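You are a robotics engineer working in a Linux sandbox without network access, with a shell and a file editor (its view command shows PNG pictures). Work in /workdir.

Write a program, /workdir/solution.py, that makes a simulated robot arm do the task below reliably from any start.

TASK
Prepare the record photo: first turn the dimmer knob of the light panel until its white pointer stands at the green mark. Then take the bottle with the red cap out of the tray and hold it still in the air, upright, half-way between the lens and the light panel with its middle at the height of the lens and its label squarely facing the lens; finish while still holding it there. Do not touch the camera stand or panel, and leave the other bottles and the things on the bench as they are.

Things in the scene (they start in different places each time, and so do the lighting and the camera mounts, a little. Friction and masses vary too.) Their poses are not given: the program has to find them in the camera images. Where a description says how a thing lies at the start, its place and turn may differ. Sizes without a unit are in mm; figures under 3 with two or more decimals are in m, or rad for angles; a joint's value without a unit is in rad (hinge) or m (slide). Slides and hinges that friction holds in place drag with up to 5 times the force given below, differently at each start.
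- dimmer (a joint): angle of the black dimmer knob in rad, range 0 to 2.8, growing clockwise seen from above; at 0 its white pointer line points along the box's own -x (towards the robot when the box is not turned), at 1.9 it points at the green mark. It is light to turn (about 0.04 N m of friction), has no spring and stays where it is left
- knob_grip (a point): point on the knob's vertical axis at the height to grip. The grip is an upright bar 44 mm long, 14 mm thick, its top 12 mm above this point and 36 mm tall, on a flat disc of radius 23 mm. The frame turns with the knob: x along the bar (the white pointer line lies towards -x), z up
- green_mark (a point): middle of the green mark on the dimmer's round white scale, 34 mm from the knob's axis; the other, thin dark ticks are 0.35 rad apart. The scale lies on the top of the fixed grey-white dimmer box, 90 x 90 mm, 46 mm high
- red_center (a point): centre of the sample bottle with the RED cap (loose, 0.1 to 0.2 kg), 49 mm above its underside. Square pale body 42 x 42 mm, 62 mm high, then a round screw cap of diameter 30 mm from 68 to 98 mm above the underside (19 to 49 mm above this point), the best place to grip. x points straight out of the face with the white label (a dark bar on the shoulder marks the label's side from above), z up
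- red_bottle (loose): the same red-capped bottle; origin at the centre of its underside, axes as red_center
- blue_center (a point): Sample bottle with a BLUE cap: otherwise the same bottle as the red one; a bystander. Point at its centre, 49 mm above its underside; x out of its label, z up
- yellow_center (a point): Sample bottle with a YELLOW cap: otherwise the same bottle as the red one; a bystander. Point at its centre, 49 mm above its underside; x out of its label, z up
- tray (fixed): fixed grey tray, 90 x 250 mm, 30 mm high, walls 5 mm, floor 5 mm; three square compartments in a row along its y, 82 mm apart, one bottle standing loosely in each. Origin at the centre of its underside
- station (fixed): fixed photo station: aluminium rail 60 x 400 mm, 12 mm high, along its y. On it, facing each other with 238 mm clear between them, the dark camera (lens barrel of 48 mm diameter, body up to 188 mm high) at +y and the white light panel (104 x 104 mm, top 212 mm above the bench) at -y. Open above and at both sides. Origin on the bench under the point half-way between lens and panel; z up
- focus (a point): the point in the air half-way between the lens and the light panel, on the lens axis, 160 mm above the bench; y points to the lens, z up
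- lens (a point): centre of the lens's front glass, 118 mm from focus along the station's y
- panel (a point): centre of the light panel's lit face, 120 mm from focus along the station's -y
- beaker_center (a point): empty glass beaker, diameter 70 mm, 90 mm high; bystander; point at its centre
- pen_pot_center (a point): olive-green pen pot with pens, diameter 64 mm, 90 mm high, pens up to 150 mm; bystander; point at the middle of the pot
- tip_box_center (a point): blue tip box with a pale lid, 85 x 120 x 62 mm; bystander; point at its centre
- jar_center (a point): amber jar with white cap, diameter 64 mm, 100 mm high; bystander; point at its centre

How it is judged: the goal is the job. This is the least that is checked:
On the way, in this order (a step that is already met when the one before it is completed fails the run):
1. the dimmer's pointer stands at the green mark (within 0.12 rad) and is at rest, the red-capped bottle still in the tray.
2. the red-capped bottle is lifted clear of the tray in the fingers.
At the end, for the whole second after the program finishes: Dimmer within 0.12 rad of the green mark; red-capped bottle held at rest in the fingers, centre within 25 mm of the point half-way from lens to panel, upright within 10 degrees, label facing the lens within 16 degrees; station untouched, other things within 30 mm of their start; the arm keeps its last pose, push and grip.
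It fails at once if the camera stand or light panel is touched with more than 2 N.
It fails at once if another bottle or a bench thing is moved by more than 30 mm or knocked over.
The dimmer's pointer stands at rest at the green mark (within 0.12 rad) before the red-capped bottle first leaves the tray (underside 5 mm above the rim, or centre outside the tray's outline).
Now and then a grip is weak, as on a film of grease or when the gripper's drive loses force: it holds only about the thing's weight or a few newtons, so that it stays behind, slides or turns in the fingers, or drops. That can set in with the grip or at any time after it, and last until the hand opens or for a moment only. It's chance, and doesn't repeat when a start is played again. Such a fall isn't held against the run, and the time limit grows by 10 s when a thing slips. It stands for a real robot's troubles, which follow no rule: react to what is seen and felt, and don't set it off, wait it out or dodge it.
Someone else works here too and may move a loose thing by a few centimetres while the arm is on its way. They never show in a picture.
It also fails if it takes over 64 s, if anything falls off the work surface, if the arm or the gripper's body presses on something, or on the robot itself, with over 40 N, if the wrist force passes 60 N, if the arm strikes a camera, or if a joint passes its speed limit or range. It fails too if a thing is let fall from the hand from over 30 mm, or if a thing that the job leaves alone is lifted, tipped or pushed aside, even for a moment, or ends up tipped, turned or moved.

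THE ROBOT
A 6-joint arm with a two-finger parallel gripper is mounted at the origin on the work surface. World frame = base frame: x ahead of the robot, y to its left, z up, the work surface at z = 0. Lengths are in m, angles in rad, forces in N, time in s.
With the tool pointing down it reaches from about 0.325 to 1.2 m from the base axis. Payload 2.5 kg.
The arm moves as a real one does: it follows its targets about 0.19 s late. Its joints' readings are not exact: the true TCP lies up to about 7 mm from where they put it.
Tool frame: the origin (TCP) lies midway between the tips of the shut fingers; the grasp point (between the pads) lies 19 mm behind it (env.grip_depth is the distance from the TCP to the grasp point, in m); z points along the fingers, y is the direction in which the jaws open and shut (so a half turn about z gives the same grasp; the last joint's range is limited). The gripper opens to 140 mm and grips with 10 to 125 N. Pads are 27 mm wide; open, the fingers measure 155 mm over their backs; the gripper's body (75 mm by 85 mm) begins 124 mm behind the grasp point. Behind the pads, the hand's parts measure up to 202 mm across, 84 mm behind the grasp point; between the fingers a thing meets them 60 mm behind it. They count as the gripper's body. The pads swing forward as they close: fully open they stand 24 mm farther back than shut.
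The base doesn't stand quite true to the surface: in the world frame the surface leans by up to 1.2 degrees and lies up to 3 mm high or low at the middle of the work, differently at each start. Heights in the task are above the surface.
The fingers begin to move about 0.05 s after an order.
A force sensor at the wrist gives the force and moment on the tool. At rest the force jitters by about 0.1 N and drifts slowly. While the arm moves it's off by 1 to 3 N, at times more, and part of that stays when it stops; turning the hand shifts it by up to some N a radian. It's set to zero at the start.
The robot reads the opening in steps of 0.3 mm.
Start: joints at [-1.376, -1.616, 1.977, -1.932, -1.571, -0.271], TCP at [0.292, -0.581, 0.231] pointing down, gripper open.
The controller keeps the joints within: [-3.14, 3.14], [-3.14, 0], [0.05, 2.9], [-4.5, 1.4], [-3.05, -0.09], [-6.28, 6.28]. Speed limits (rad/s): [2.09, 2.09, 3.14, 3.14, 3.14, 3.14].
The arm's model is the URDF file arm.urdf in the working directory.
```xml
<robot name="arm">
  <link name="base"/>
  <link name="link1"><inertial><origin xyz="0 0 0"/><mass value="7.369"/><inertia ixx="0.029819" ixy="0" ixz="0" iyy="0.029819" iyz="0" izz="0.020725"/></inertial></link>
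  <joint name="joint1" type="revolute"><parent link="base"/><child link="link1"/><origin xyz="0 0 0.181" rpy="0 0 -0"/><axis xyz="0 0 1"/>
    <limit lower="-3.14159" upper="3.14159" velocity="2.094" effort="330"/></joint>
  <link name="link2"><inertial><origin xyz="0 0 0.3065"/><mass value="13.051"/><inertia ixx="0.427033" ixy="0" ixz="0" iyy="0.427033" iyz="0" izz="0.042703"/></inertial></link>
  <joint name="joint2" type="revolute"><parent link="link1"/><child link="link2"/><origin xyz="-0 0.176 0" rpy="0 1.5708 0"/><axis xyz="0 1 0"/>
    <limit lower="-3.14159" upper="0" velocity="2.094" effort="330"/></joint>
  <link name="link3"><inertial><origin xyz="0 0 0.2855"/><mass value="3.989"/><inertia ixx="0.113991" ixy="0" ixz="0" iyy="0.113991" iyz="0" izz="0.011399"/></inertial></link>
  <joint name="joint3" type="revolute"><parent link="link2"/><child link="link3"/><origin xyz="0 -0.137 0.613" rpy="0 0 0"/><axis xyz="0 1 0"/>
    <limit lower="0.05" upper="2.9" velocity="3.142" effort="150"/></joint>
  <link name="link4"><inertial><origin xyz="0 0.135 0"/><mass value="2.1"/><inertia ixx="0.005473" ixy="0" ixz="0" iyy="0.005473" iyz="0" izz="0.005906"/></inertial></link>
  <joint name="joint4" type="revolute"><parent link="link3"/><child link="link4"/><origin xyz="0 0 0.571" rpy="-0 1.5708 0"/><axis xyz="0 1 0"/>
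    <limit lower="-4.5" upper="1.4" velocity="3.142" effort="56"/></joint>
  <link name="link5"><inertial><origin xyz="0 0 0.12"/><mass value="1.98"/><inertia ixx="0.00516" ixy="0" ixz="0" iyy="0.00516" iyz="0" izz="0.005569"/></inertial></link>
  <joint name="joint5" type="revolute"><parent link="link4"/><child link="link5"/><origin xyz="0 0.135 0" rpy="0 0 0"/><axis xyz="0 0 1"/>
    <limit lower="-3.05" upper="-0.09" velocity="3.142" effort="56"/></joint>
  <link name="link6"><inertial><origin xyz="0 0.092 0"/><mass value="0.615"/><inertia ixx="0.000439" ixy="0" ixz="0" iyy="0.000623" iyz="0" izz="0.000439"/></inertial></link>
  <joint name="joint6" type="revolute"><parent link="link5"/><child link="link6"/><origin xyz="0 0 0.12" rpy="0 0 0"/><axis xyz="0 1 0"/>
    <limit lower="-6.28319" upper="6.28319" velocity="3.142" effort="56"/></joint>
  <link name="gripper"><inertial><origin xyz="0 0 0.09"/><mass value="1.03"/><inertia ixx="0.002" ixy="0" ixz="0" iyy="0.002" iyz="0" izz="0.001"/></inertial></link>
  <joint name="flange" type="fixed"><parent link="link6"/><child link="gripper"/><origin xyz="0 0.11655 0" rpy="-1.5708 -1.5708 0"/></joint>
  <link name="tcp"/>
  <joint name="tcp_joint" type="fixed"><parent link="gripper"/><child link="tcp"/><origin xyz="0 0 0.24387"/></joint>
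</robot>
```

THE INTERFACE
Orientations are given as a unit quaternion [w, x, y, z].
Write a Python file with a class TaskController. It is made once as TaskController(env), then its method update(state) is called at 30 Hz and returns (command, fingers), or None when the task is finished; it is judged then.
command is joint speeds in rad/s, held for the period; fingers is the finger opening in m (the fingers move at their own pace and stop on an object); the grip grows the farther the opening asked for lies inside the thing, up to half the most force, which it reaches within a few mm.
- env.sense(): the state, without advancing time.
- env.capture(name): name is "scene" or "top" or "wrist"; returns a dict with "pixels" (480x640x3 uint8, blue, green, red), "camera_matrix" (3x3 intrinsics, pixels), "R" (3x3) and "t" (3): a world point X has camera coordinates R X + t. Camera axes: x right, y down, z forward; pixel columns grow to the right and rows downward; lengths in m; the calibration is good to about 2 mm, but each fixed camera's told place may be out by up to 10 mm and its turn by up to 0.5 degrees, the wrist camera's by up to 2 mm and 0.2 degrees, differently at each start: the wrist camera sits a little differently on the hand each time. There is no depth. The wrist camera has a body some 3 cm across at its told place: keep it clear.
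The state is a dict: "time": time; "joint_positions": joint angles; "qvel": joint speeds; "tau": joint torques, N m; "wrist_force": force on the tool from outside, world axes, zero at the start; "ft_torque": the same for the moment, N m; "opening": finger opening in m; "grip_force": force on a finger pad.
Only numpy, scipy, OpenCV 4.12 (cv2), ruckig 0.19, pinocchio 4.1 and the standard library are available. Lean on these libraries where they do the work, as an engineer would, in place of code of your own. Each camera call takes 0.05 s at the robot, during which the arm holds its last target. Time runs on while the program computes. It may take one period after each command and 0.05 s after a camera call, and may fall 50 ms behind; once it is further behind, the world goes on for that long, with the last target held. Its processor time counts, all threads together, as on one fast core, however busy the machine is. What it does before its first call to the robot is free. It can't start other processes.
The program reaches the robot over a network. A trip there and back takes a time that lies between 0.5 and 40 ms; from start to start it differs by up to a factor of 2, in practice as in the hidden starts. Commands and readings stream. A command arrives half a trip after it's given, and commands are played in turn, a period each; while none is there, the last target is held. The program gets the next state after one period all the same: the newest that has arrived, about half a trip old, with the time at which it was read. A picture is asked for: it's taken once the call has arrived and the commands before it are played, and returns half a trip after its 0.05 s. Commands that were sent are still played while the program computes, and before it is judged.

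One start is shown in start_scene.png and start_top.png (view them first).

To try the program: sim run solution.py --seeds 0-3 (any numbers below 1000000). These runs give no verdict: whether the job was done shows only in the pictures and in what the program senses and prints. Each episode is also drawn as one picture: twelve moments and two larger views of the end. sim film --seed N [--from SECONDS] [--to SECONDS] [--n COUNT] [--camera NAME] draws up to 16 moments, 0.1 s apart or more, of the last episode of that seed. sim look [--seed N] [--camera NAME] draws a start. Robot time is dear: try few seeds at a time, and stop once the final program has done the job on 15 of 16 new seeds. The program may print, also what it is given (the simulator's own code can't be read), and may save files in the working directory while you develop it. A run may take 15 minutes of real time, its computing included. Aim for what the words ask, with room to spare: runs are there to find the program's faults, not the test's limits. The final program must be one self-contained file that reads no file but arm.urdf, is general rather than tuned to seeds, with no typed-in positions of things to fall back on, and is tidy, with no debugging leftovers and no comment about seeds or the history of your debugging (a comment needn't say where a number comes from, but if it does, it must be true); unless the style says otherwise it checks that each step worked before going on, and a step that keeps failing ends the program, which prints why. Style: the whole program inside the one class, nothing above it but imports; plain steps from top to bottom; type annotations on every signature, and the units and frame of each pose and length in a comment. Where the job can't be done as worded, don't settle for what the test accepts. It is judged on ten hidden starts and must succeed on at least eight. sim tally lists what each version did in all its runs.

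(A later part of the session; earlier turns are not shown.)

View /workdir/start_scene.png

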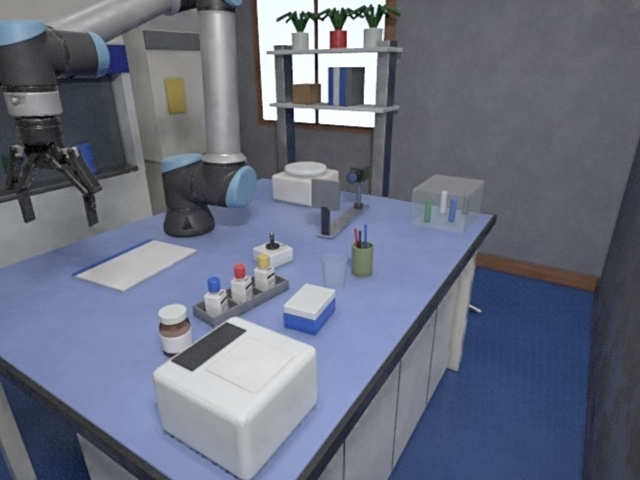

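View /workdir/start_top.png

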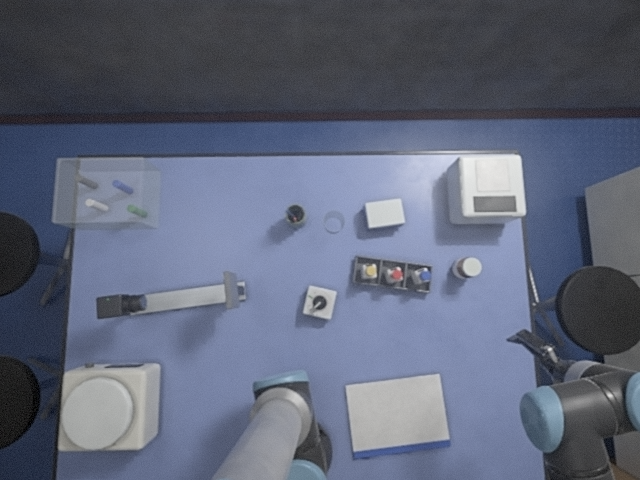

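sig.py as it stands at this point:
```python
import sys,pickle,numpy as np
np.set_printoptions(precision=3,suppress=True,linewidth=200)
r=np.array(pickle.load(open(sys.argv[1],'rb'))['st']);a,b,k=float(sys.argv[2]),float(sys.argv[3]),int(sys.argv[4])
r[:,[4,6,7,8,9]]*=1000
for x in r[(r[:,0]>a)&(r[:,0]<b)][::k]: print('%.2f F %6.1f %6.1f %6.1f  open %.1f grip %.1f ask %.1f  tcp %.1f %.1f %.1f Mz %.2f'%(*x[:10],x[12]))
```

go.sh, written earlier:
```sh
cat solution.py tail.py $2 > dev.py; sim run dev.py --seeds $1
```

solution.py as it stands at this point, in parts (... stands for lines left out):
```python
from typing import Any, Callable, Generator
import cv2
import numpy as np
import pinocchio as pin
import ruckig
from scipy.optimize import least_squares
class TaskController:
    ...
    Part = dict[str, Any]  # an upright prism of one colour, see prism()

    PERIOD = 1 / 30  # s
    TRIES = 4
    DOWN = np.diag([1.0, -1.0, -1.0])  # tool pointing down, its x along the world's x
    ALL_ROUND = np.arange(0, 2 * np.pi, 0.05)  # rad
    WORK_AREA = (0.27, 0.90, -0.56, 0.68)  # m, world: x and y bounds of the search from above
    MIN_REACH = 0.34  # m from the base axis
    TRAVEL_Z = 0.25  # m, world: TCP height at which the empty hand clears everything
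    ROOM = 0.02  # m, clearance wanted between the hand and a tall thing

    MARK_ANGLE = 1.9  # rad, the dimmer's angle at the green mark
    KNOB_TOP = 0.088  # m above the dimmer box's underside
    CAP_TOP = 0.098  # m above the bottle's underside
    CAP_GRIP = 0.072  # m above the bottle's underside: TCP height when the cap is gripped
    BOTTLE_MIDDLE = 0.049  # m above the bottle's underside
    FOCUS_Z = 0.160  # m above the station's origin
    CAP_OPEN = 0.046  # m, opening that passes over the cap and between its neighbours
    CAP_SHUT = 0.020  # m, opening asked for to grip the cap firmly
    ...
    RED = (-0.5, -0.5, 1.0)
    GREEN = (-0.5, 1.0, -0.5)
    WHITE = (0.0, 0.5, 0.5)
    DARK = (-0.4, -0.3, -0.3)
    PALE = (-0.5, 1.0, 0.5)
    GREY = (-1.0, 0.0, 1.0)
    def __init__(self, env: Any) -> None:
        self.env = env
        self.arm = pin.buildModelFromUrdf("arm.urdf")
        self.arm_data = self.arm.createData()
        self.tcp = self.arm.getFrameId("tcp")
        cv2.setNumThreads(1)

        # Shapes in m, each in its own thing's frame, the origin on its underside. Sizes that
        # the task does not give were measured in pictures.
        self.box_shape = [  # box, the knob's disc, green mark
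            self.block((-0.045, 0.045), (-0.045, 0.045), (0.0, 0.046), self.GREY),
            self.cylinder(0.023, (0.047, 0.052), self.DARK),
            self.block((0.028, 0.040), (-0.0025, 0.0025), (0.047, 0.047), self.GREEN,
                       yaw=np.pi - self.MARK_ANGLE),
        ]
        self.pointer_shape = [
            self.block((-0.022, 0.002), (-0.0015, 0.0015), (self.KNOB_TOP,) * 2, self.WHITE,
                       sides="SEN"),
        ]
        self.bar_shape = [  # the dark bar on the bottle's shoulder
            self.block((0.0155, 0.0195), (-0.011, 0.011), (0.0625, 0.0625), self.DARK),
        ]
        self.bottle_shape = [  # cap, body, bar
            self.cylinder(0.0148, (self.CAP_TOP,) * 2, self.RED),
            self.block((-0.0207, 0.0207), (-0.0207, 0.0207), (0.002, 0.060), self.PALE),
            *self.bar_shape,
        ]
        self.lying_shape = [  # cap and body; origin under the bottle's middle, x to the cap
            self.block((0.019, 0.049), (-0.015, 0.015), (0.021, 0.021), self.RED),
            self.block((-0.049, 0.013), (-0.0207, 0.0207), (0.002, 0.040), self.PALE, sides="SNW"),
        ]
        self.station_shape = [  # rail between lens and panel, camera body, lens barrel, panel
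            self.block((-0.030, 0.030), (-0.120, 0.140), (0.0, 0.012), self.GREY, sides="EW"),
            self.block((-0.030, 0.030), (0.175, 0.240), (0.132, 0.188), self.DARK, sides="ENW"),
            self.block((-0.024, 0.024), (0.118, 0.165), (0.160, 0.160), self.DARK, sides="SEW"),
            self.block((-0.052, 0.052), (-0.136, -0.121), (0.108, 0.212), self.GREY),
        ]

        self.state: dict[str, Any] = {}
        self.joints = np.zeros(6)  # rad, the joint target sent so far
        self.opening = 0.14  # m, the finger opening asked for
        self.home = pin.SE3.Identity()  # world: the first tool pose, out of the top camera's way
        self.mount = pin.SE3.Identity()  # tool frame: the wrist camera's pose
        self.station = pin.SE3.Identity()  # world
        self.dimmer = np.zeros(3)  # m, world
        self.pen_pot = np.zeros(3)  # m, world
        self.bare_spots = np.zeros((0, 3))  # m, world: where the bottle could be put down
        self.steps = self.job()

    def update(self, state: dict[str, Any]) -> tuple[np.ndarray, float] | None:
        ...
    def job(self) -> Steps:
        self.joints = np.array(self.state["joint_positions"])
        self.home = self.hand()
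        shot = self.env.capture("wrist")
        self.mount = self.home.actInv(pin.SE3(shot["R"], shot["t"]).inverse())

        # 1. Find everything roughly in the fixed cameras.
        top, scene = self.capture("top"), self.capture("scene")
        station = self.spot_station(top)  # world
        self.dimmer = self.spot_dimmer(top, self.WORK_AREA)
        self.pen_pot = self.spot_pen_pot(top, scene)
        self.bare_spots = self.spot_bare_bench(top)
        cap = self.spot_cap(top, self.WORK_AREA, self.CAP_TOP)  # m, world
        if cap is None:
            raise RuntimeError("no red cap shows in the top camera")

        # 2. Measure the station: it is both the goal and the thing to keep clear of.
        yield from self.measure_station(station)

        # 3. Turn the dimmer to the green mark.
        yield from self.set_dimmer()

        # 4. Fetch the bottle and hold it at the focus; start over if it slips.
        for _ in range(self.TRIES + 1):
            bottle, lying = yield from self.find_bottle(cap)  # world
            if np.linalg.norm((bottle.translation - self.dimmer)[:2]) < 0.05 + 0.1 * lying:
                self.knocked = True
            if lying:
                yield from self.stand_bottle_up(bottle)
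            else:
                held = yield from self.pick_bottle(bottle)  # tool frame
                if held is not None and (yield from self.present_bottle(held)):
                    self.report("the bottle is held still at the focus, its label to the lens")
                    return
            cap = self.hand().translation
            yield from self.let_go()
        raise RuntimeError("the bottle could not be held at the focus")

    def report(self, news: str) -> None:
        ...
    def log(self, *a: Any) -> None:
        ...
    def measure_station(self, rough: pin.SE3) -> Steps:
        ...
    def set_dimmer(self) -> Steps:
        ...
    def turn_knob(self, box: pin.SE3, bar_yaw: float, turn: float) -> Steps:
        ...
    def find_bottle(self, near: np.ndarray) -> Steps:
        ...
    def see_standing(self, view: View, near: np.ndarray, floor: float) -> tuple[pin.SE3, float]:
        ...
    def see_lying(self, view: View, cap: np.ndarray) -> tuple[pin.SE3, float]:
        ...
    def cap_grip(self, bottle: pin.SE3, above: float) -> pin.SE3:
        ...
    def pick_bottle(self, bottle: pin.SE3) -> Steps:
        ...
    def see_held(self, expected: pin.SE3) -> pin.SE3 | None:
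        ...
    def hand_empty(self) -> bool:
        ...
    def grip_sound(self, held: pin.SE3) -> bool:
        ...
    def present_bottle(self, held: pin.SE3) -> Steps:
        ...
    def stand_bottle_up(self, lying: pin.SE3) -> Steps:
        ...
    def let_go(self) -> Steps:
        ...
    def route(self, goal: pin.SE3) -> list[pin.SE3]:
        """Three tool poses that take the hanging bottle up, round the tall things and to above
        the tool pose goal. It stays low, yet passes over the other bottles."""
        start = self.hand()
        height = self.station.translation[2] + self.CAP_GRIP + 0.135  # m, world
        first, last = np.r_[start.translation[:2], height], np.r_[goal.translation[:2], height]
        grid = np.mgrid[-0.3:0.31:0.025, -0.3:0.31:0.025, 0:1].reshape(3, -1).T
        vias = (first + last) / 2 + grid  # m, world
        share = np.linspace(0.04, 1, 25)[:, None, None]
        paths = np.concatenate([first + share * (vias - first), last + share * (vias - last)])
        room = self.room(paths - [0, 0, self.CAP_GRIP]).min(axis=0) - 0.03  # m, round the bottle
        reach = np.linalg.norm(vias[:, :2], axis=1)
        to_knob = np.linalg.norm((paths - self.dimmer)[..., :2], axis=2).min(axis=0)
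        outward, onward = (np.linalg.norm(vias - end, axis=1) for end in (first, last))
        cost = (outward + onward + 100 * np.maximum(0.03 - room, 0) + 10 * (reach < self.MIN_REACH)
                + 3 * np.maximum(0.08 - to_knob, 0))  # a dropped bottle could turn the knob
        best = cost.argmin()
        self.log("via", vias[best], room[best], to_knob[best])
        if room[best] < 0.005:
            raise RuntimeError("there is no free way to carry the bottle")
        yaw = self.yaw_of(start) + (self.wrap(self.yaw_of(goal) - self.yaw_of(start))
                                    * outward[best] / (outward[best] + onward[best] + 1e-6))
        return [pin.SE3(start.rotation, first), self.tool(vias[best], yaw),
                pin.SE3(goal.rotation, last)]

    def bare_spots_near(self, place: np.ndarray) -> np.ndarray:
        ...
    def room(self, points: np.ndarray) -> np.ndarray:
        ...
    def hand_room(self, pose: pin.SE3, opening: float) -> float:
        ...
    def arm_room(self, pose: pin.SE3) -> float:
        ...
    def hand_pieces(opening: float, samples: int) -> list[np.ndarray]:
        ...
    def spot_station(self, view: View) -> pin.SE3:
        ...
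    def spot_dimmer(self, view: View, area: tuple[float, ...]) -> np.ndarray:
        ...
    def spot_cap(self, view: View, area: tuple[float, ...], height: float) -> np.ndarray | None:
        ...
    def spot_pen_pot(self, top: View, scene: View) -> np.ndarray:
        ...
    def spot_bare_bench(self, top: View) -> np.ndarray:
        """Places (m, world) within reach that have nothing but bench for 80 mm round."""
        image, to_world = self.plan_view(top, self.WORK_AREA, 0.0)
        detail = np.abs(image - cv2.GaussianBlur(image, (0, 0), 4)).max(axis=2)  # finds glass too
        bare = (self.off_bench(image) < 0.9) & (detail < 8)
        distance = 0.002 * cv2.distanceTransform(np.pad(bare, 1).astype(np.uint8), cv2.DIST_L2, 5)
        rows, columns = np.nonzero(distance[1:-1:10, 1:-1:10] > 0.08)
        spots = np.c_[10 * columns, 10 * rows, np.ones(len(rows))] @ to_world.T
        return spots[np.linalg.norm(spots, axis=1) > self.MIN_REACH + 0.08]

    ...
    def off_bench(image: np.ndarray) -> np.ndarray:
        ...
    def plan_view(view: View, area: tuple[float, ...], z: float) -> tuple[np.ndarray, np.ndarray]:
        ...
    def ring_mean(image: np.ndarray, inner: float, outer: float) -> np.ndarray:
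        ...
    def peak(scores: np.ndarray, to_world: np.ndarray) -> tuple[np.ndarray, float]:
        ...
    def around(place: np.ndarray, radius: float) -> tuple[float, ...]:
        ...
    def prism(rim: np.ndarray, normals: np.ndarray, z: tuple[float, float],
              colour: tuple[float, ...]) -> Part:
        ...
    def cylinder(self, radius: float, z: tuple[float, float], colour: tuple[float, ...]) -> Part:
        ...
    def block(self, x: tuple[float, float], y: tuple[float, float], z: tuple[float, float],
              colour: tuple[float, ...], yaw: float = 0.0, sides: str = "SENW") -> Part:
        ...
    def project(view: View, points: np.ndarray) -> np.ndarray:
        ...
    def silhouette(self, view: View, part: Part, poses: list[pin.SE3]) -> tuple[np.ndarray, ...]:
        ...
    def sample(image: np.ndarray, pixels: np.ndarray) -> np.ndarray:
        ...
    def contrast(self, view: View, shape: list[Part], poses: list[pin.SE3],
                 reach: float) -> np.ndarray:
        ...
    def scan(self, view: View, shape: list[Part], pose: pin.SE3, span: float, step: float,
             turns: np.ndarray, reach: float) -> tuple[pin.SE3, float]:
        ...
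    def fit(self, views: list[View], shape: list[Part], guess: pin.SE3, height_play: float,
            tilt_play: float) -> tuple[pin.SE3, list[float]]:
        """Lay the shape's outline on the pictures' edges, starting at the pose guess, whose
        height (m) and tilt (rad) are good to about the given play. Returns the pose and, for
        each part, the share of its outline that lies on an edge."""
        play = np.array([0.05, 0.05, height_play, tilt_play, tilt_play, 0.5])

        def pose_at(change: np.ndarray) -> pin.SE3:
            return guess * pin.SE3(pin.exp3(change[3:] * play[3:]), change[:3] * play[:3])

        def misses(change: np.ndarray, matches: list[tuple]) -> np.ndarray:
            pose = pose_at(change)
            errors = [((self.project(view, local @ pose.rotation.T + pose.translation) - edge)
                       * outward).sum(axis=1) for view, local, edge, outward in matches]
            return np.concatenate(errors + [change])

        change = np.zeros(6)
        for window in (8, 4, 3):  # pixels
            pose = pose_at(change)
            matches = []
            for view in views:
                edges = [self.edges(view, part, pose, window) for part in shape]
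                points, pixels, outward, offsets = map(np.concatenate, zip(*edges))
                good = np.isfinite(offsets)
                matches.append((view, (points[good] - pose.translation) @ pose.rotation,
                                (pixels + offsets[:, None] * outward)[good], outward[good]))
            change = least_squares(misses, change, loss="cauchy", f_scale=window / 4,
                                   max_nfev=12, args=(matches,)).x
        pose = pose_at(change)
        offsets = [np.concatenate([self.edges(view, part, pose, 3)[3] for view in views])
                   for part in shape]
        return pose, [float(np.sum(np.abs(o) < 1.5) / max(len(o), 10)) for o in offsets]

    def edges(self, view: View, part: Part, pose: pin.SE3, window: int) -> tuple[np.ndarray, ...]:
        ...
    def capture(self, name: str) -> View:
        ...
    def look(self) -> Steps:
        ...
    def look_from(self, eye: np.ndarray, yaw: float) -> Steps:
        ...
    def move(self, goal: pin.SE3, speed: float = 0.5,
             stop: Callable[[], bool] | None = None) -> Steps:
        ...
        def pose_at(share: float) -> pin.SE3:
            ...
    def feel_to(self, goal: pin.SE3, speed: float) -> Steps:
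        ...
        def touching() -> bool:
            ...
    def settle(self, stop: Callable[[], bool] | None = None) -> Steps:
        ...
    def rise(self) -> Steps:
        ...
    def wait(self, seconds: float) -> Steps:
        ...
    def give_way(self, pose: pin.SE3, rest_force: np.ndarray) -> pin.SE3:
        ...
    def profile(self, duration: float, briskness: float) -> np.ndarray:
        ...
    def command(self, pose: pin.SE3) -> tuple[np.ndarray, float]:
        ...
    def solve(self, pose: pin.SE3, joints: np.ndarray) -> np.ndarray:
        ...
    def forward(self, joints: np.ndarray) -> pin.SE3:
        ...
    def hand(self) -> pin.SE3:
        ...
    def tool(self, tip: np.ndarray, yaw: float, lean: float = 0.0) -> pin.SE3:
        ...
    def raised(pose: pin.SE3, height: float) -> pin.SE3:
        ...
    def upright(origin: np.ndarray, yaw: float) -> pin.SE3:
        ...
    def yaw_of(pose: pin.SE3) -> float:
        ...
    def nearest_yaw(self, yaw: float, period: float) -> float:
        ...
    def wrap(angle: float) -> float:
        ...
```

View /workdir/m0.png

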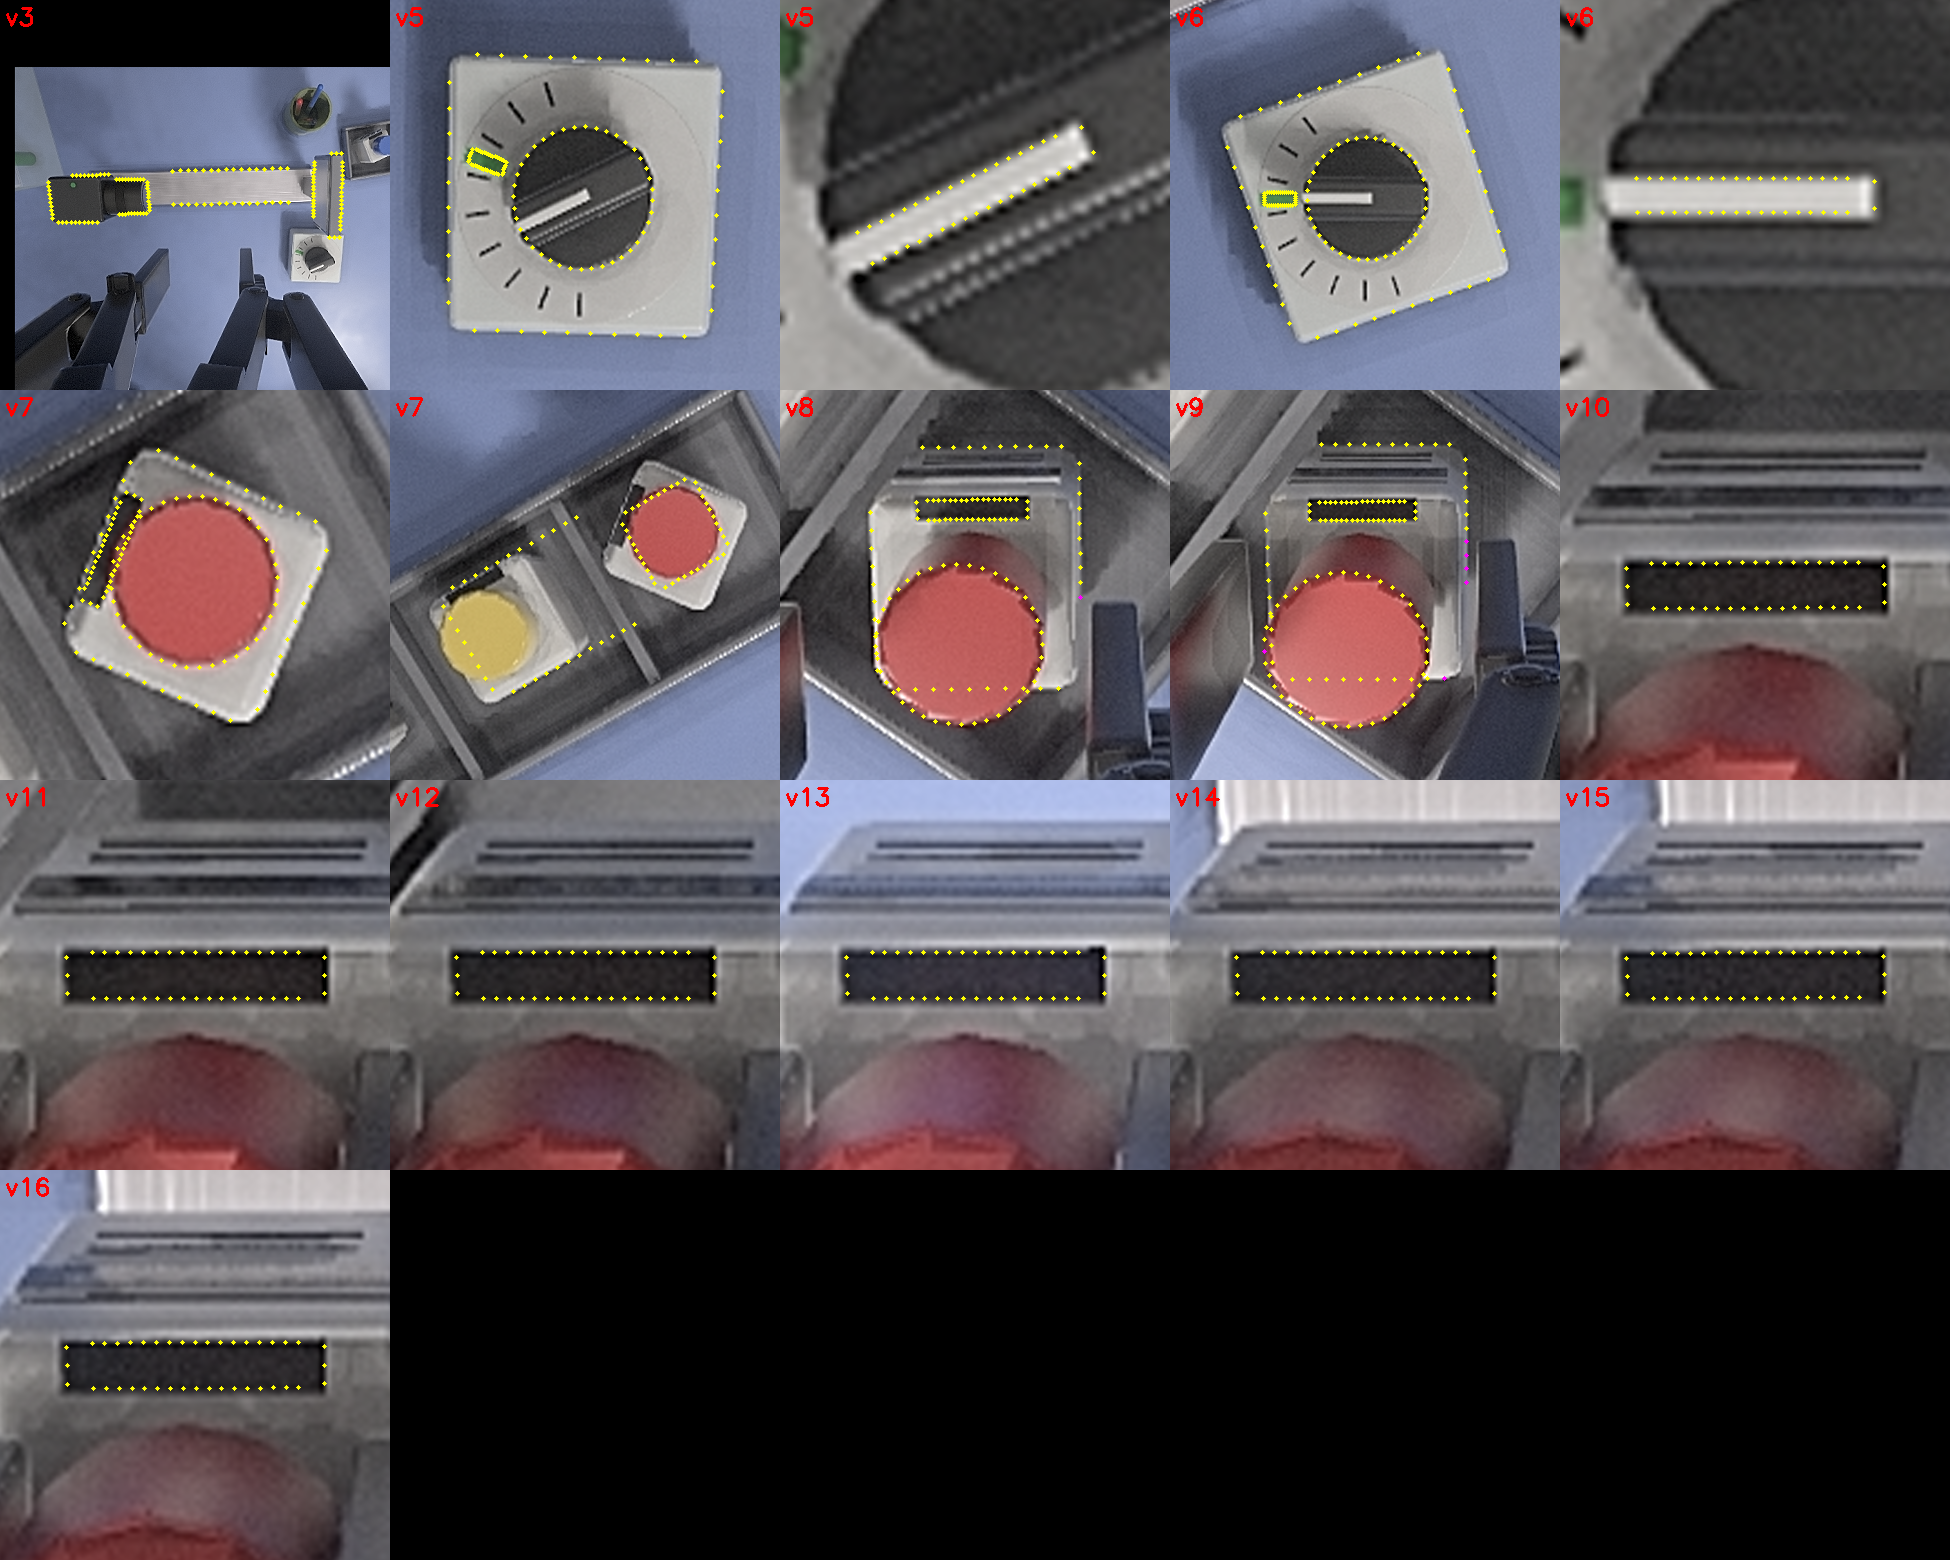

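```bash
cd /workdir; cat > ed.py <<'E'
s=open('solution.py').read()
def between(a,b,new):
    global s
    i=s.index(a); j=s.index(b,i); s=s[:i]+new+s[j:]
def rep(a,b):
    global s
    assert a in s,a
    s=s.replace(a,b)
def save(): open('solution.py','w').write(s)
E
python - <<'E'
exec(open('ed.py').read())
rep('''            if np.linalg.norm((bottle.translation - self.dimmer)[:2]) < 0.05 + 0.1 * lying:
                self.knocked = True
''','')
rep('''            yield from self.let_go()
        raise''','''            fell_on_knob = self.hand_empty() and np.linalg.norm((cap - self.dimmer)[:2]) < 0.08
            yield from self.let_go()
            if fell_on_knob:
                yield from self.set_dimmer()
        raise''')
rep("def misses(change: np.ndarray, matches: list[tuple]) -> np.ndarray:","def misses(change: np.ndarray, matches: list[tuple], scale: float) -> np.ndarray:")
rep("            return np.concatenate(errors + [change])","            # The arctangent keeps an edge that is many times scale (pixels) off from pulling.\n            return np.r_[scale * np.arctan(np.concatenate(errors) / scale), 2 * change]")
between('            change = least_squares(','        pose = pose_at(change)\n        offsets','            change = least_squares(misses, change, max_nfev=12, args=(matches, window / 3)).x\n')
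rep("(0.0155, 0.0195), (-0.011","(0.0152, 0.0197), (-0.011")
rep('''        cost = (outward + onward + 100 * np.maximum(0.03 - room, 0) + 10 * (reach < self.MIN_REACH)
''','''        cost = (outward + onward + 100 * np.maximum(0.03 - room, 0)
                + 10 * ((reach < self.MIN_REACH) | (reach > self.MAX_REACH))
''')
rep("    MIN_REACH = 0.34  # m from the base axis\n","    MIN_REACH = 0.34  # m from the base axis\n    MAX_REACH = 0.78  # m from the base axis: the bottle is kept well inside the bench's edges\n")
rep("        return spots[np.linalg.norm(spots, axis=1) > self.MIN_REACH + 0.08]","        reach = np.linalg.norm(spots, axis=1)\n        return spots[(reach > self.MIN_REACH + 0.08) & (reach < self.MAX_REACH)]")
save()
E
python sig.py d/run_1799216897645.pkl 10 14 5; bash go.sh 100-105 > o.txt; grep -vE "spot|cap room|held xyz|top station" o.txt
```

```text
10.03 F   -2.2   -2.7    0.1  open 62.1 grip 0.0 ask 62.0  tcp 464.7 27.9 78.6 Mz -0.08
10.20 F   -1.2   -3.0    0.2  open 62.1 grip 0.0 ask 62.0  tcp 464.7 27.9 70.4 Mz -0.08
10.37 F   -1.6   -3.8    0.3  open 62.1 grip 0.0 ask 62.0  tcp 464.7 27.9 64.8 Mz -0.08
10.53 F   -1.5   -3.2   -0.6  open 62.1 grip 0.0 ask 62.0  tcp 464.7 27.9 64.5 Mz -0.08
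10.70 F   -1.4   -3.0   -0.3  open 62.1 grip 0.0 ask 62.0  tcp 464.7 27.9 64.5 Mz -0.08
10.87 F   -1.5   -3.1   -0.3  open 51.1 grip 0.0 ask 50.5  tcp 464.7 27.9 64.5 Mz -0.08
11.03 F   -1.5   -3.1   -0.2  open 48.8 grip 0.0 ask 48.0  tcp 464.7 27.9 64.5 Mz -0.08
11.20 F   -8.6    2.6    7.8  open 46.5 grip 4.5 ask 45.5  tcp 464.6 28.0 64.5 Mz 0.58
11.37 F  -15.8    8.1   16.3  open 44.2 grip 9.2 ask 43.0  tcp 464.0 28.4 64.5 Mz 1.27
11.53 F  -11.1    5.0   13.5  open 42.5 grip 36.5 ask 41.0  tcp 463.2 29.0 64.5 Mz 0.86
11.70 F    2.4   -0.3   -2.9  open 42.5 grip 37.1 ask 41.0  tcp 463.0 29.3 64.5 Mz 0.01
11.87 F    5.9   -2.5   -7.2  open 42.5 grip 37.0 ask 41.0  tcp 463.3 29.3 64.5 Mz -0.25
12.03 F    0.8   -3.3   -2.0  open 42.5 grip 37.5 ask 41.0  tcp 463.6 29.3 64.5 Mz -0.04
12.20 F   -3.0   -3.2    0.4  open 42.5 grip 37.9 ask 41.0  tcp 463.6 29.3 64.5 Mz 0.11
12.37 F   -3.6   -3.1    0.6  open 42.5 grip 37.9 ask 41.0  tcp 463.5 29.3 64.5 Mz 0.09
12.53 F   -3.2   -3.1   -0.5  open 42.5 grip 37.7 ask 41.0  tcp 463.5 29.3 64.5 Mz 0.03
12.70 F   -1.3   -3.2   -2.0  open 42.5 grip 37.6 ask 41.0  tcp 463.5 29.3 64.5 Mz -0.03
12.87 F    0.5   -3.7   -5.5  open 42.5 grip 37.3 ask 41.0  tcp 463.5 29.3 64.5 Mz -0.09
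13.03 F    1.3   -4.4   -6.2  open 42.5 grip 37.2 ask 41.0  tcp 463.5 29.3 64.5 Mz -0.13
13.20 F    0.2   -4.8   -6.2  open 42.5 grip 37.2 ask 41.0  tcp 463.6 29.3 64.5 Mz -0.15
13.37 F   -1.3   -4.4   -5.1  open 42.5 grip 37.4 ask 41.0  tcp 463.6 29.2 64.5 Mz -0.12
13.53 F   -1.4   -4.2   -4.7  open 42.5 grip 37.4 ask 41.0  tcp 463.6 29.2 64.5 Mz -0.10
13.70 F   -1.4   -1.5   -0.0  open 60.1 grip 0.0 ask 62.0  tcp 463.6 29.2 64.5 Mz -0.01
13.87 F   -1.5   -1.4   -0.3  open 62.1 grip 0.0 ask 62.0  tcp 463.6 29.2 64.5 Mz -0.00
seed 100: ran (31.82 s, 0.89 s of it while the program computed)
  peaks (forces smoothed over 0.04 s; joint_speed as a share of its limit): {'wrist_N': 8.63, 'joint_speed': 0.59}
  printed:
    d/run_1799217030582.pkl
      5.1 [v3] station xyz[460.5 273.3  -4.1] rpy[ -0.2   0.8 -10.1] [0.5   0.933 0.783 0.55 ]
      7.5 [v5] box xyz[555.7 -10.5  -7.7] rpy[-0.   0.  13.1] [0.95  0.788 0.888]
      7.5 [v5] knob xyz[556.5 -10.6  -7.7] rpy[ -0.   -0.  -42.2] [1.]
    7.5 s: the dimmer's pointer is -0.934 rad from the green mark
      7.5 [v5] grip 0.020 -0.737 0.000 0.014 [0.02 0.02 0.02 0.02 0.02 0.02 0.02 0.02 0.02 0.02]
      16.2 [v6] box xyz[555.2  -8.7  -8.8] rpy[-0.   0.  13.1] [1.   0.85 0.9 ]
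      16.2 [v6] knob xyz[556.2  -8.8  -8.8] rpy[ -0.   -0.  -95.6] [1.]
    16.2 s: the dimmer's pointer is -0.002 rad from the green mark
      18.3 [v8] standing xyz[ 534.5 -211.    -1.7] rpy[ 0.   0.  43.1] [0.925 1.    1.   ] 0.816
      18.3 [v8] lying xyz[ 527.8 -178.8   -3. ] rpy[  0.   -0.1 -79.3] [0.375 0.125] 0.325
      21.6 [v9] standing xyz[ 535.  -214.1   -0.6] rpy[ 0.1  0.  43.7] [0.95  0.676 1.   ] 0.665
      23.6 [v10] standing xyz[ 534.6 -214.5   -0.9] rpy[ 0.1  0.1 44.2] [1.    0.636 1.   ] 0.584
      23.6 [v10] bottom xyz[-0.7 -0.2 72.3] rpy[-179.9   -0.1   -0.5]
      24.2 [v11] via [0.649 0.08  0.203] 0.036 0.054
    30.5 s: the bottle is held still at the focus, its label to the lens
seed 101: ran (31.37 s, 0.97 s of it while the program computed)
  peaks (forces smoothed over 0.04 s; joint_speed as a share of its limit): {'wrist_N': 5.85, 'joint_speed': 0.59}
  printed:
    d/run_1799217030656.pkl
      4.9 [v3] station xyz[586.5 298.8 -10.6] rpy[-0.  -0.6  2.6] [1.    0.967 0.667 0.55 ]
      7.4 [v5] box xyz[443.9  70.9 -12.2] rpy[  0.   -0.  -17.1] [0.875 0.812 0.912]
      7.4 [v5] knob xyz[443.4  71.1 -12.2] rpy[  0.    0.  -84.6] [1.]
    7.4 s: the dimmer's pointer is -0.723 rad from the green mark
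      7.4 [v5] grip 0.020 1.666 0.000 0.014 [0.02 0.02 0.02 0.02 0.02 0.02 0.02 0.02 0.02 0.02]
      16.5 [v6] box xyz[445.8  71.2 -13.9] rpy[  0.   -0.  -17.3] [1.    0.825 0.8  ]
      16.5 [v6] knob xyz[444.9  71.2 -13.9] rpy[   0.     0.  -125.8] [1.]
    16.5 s: the dimmer's pointer is -0.006 rad from the green mark
      18.2 [v7] standing xyz[ 441.4 -277.4   -3.2] rpy[ 0.  -0.1 -9.1] [0.75  0.975 0.925] 0.819
      18.2 [v7] lying xyz[ 443.3 -244.   -10.6] rpy[  0.    0.  -92.5] [0.375 0.188] 0.389
      20.8 [v8] standing xyz[ 438.8 -277.7   -2.7] rpy[ 0.1 -0.1 -8.2] [0.8   0.711 1.   ] 0.664
      22.8 [v9] standing xyz[ 438.6 -277.9   -2.7] rpy[-0.  -0.2 -8.4] [0.725 0.636 1.   ] 0.553
      22.8 [v9] bottom xyz[-0.   0.2 72. ] rpy[180.    0.2   0.3]
      23.4 [v10] via [0.361 0.111 0.196] 0.034 0.074
    30.0 s: the bottle is held still at the focus, its label to the lens
seed 102: ran (31.52 s, 0.95 s of it while the program computed)
  peaks (forces smoothed over 0.04 s; joint_speed as a share of its limit): {'wrist_N': 14.53, 'joint_speed': 0.59}
  printed:
    d/run_1799217030596.pkl
      5.2 [v3] station xyz[464.8 297.8  -3.4] rpy[ 0.2  0.6 -4. ] [0.938 0.85  0.483 0.6  ]
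      7.7 [v5] box xyz[599.9 -36.1 -11.1] rpy[ 0.  -0.  16.4] [0.875 0.688 0.85 ]
      7.7 [v5] knob xyz[600.3 -36.8 -11.1] rpy[  0.    0.  -52.1] [1.]
    7.7 s: the dimmer's pointer is -0.705 rad from the green mark
      7.7 [v5] grip 0.020 -0.909 0.000 0.014 [0.02  0.02  0.02  0.02  0.02  0.02  0.02  0.015 0.017 0.02 ]
      16.3 [v6] box xyz[597.2 -36.3 -12.8] rpy[ 0.  -0.  16.4] [1.    0.9   0.825]
      16.3 [v6] knob xyz[597.5 -37.1 -12.8] rpy[  0.    0.  -92.3] [1.]
    16.3 s: the dimmer's pointer is -0.002 rad from the green mark
      18.0 [v7] standing xyz[ 489.3 -345.7   -7.4] rpy[  0.1   0.  -20.1] [0.875 1.    1.   ] 0.793
      18.0 [v7] lying xyz[ 491.4 -312.5   -2.8] rpy[ -0.   -0.  -95.5] [0.35  0.312] 0.415
      20.7 [v8] standing xyz[ 490.5 -345.4   -9.1] rpy[  0.2   0.1 -20.1] [0.8   0.769 1.   ] 0.820
      22.8 [v9] standing xyz[ 489.9 -345.4   -9.1] rpy[  0.2   0.1 -19.4] [0.975 0.606 1.   ] 0.674
      22.8 [v9] bottom xyz[-0.7 -0.1 72. ] rpy[-179.8   -0.1   -0.8]
      23.3 [v10] via [0.328 0.201 0.204] 0.031 0.194
    30.2 s: the bottle is held still at the focus, its label to the lens
seed 103: ran (31.41 s, 1.03 s of it while the program computed)
  peaks (forces smoothed over 0.04 s; joint_speed as a share of its limit): {'wrist_N': 10.08, 'joint_speed': 0.59}
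  printed:
    d/run_1799217030542.pkl
      5.0 [v3] station xyz[494.5 254.5  -7.6] rpy[-0.1 -0.   8.8] [0.5   0.9   0.683 0.425]
      7.4 [v5] box xyz[561.4  51.1  -9.8] rpy[ 0.  -0.  27.2] [0.85  0.688 0.838]
      7.4 [v5] knob xyz[561.3  51.1  -9.8] rpy[  0.   -0.  -28.7] [1.]
    7.4 s: the dimmer's pointer is -0.925 rad from the green mark
      7.4 [v5] grip 0.020 -0.500 0.200 0.014 [0.013 0.002 0.02  0.    0.    0.004 0.012 0.    0.    0.003]
      16.3 [v6] box xyz[559.2  53.5 -12.2] rpy[ 0.  -0.  27.3] [1.    0.925 0.85 ]
      16.3 [v6] knob xyz[559.2  53.1 -12.2] rpy[  0.    0.  -81.1] [1.]
    16.3 s: the dimmer's pointer is -0.008 rad from the green mark
      18.1 [v7] standing xyz[ 491.  -349.2   -8.4] rpy[ -0.    0.  179.6] [1.    0.95  0.875] 0.860
      18.1 [v7] lying xyz[ 493.7 -386.3   -6.9] rpy[-0.  -0.  96.9] [0.325 0.2  ] 0.359
      20.9 [v8] standing xyz[ 495.1 -348.4   -7.7] rpy[ -0.1   0.1 179.3] [0.875 0.632 1.   ] 0.813
      23.0 [v9] standing xyz[ 495.  -348.6   -7. ] rpy[ -0.1   0.1 178.7] [0.868 0.471 0.925] 0.688
      23.0 [v9] bottom xyz[-0.  -0.1 71.3] rpy[179.9  -0.1   0.6]
      23.6 [v10] via [0.394 0.153 0.199] 0.030 0.145
    30.1 s: the bottle is held still at the focus, its label to the lens
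seed 104: ran (32.16 s, 1.08 s of it while the program computed)
  peaks (forces smoothed over 0.04 s; joint_speed as a share of its limit): {'wrist_N': 8.24, 'joint_speed': 0.59}
  printed:
    d/run_1799217073039.pkl
      5.3 [v3] station xyz[460.5 337.7   0.7] rpy[ 0.2  0.9 -8.1] [0.828 1.    0.65  0.525]
      7.8 [v5] box xyz[518.6  59.3  -5. ] rpy[ 0.   0.  26.6] [0.762 0.775 0.788]
      7.8 [v5] knob xyz[519.3  58.8  -5. ] rpy[  0.    0.  -26.9] [1.]
    7.8 s: the dimmer's pointer is -0.966 rad from the green mark
      7.8 [v5] grip 0.020 -0.470 0.000 0.014 [0.02 0.02 0.02 0.02 0.02 0.02 0.02 0.02 0.02 0.02]
      16.4 [v6] box xyz[517.9  60.2  -6.3] rpy[ 0.   0.  26.7] [0.8   0.825 0.8  ]
      16.4 [v6] knob xyz[518.8  59.3  -6.3] rpy[ -0.   0. -82.] [1.]
    16.4 s: the dimmer's pointer is -0.003 rad from the green mark
      18.3 [v7] standing xyz[ 549.2 -387.1   -3.1] rpy[ 0.1  0.1 -3.6] [0.875 0.875 0.825] 0.783
      18.3 [v7] lying xyz[ 547.9 -423.5    2.8] rpy[-0.  -0.1 85.1] [0.35 0.25] 0.358
      21.1 [v8] standing xyz[ 548.4 -388.4   -5.1] rpy[ 0.2  0.1 -3.2] [0.975 0.737 1.   ] 0.571
      23.1 [v9] standing xyz[ 548.  -388.6   -5. ] rpy[ 0.1  0.1 -3.1] [0.975 0.455 1.   ] 0.421
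      23.1 [v9] bottom xyz[-0.6 -0.  71.8] rpy[-179.9   -0.1   -0.1]
      23.7 [v10] via [0.631 0.174 0.208] 0.037 0.094
    30.8 s: the bottle is held still at the focus, its label to the lens
seed 105: ran (31.92 s, 0.82 s of it while the program computed)
  peaks (forces smoothed over 0.04 s; joint_speed as a share of its limit): {'wrist_N': 13.71, 'joint_speed': 0.59}
  printed:
    d/run_1799217073574.pkl
      5.0 [v3] station xyz[565.4 320.2  -1.9] rpy[-0.   0.9  0.8] [0.875 0.85  0.717 0.612]
      7.6 [v5] box xyz[445.6  21.8  -2. ] rpy[ 0.   0.  -2.6] [0.825 0.725 0.85 ]
      7.6 [v5] knob xyz[446.2  21.8  -2. ] rpy[ -0.    0.  -54.6] [1.]
    7.6 s: the dimmer's pointer is -0.992 rad from the green mark
      7.6 [v5] grip 0.020 -0.953 0.000 0.014 [0.02 0.02 0.02 0.02 0.02 0.02 0.02 0.02 0.02 0.02]
      16.5 [v6] box xyz[441.4  24.1  -3.9] rpy[ 0.   0.  -2.1] [0.9   0.875 0.85 ]
      16.5 [v6] knob xyz[442.2  23.8  -3.9] rpy[  -0.     0.  -111.1] [1.]
    16.5 s: the dimmer's pointer is +0.002 rad from the green mark
      18.2 [v7] standing xyz[ 437.2 -319.9    0.9] rpy[  0.    0.  -10.4] [1.    0.975 1.   ] 0.872
      18.2 [v7] lying xyz[ 434.8 -356.1   -1.1] rpy[ 0.1 -0.  86.4] [0.4   0.276] 0.397
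      21.1 [v8] standing xyz[ 439.2 -322.6    2.9] rpy[ -0.    0.1 -10.5] [0.975 0.737 1.   ] 0.843
      23.1 [v9] standing xyz[ 438.7 -322.4    3.4] rpy[ -0.    0.1 -10.9] [0.872 0.606 1.   ] 0.702
      23.1 [v9] bottom xyz[-0.5 -0.1 71.4] rpy[180.   -0.1   0.4]
      23.7 [v10] via [0.328 0.124 0.205] 0.032 0.087
    30.6 s: the bottle is held still at the focus, its label to the lens
seed 100 drawn, picture: /workdir/pics/film_14_100.png
seed 101 drawn, picture: /workdir/pics/film_14_101.png
seed 102 drawn, picture: /workdir/pics/film_14_102.png
seed 103 drawn, picture: /workdir/pics/film_14_103.png
seed 104 drawn, picture: /workdir/pics/film_14_104.png
seed 105 drawn, picture: /workdir/pics/film_14_105.png
6 run
```

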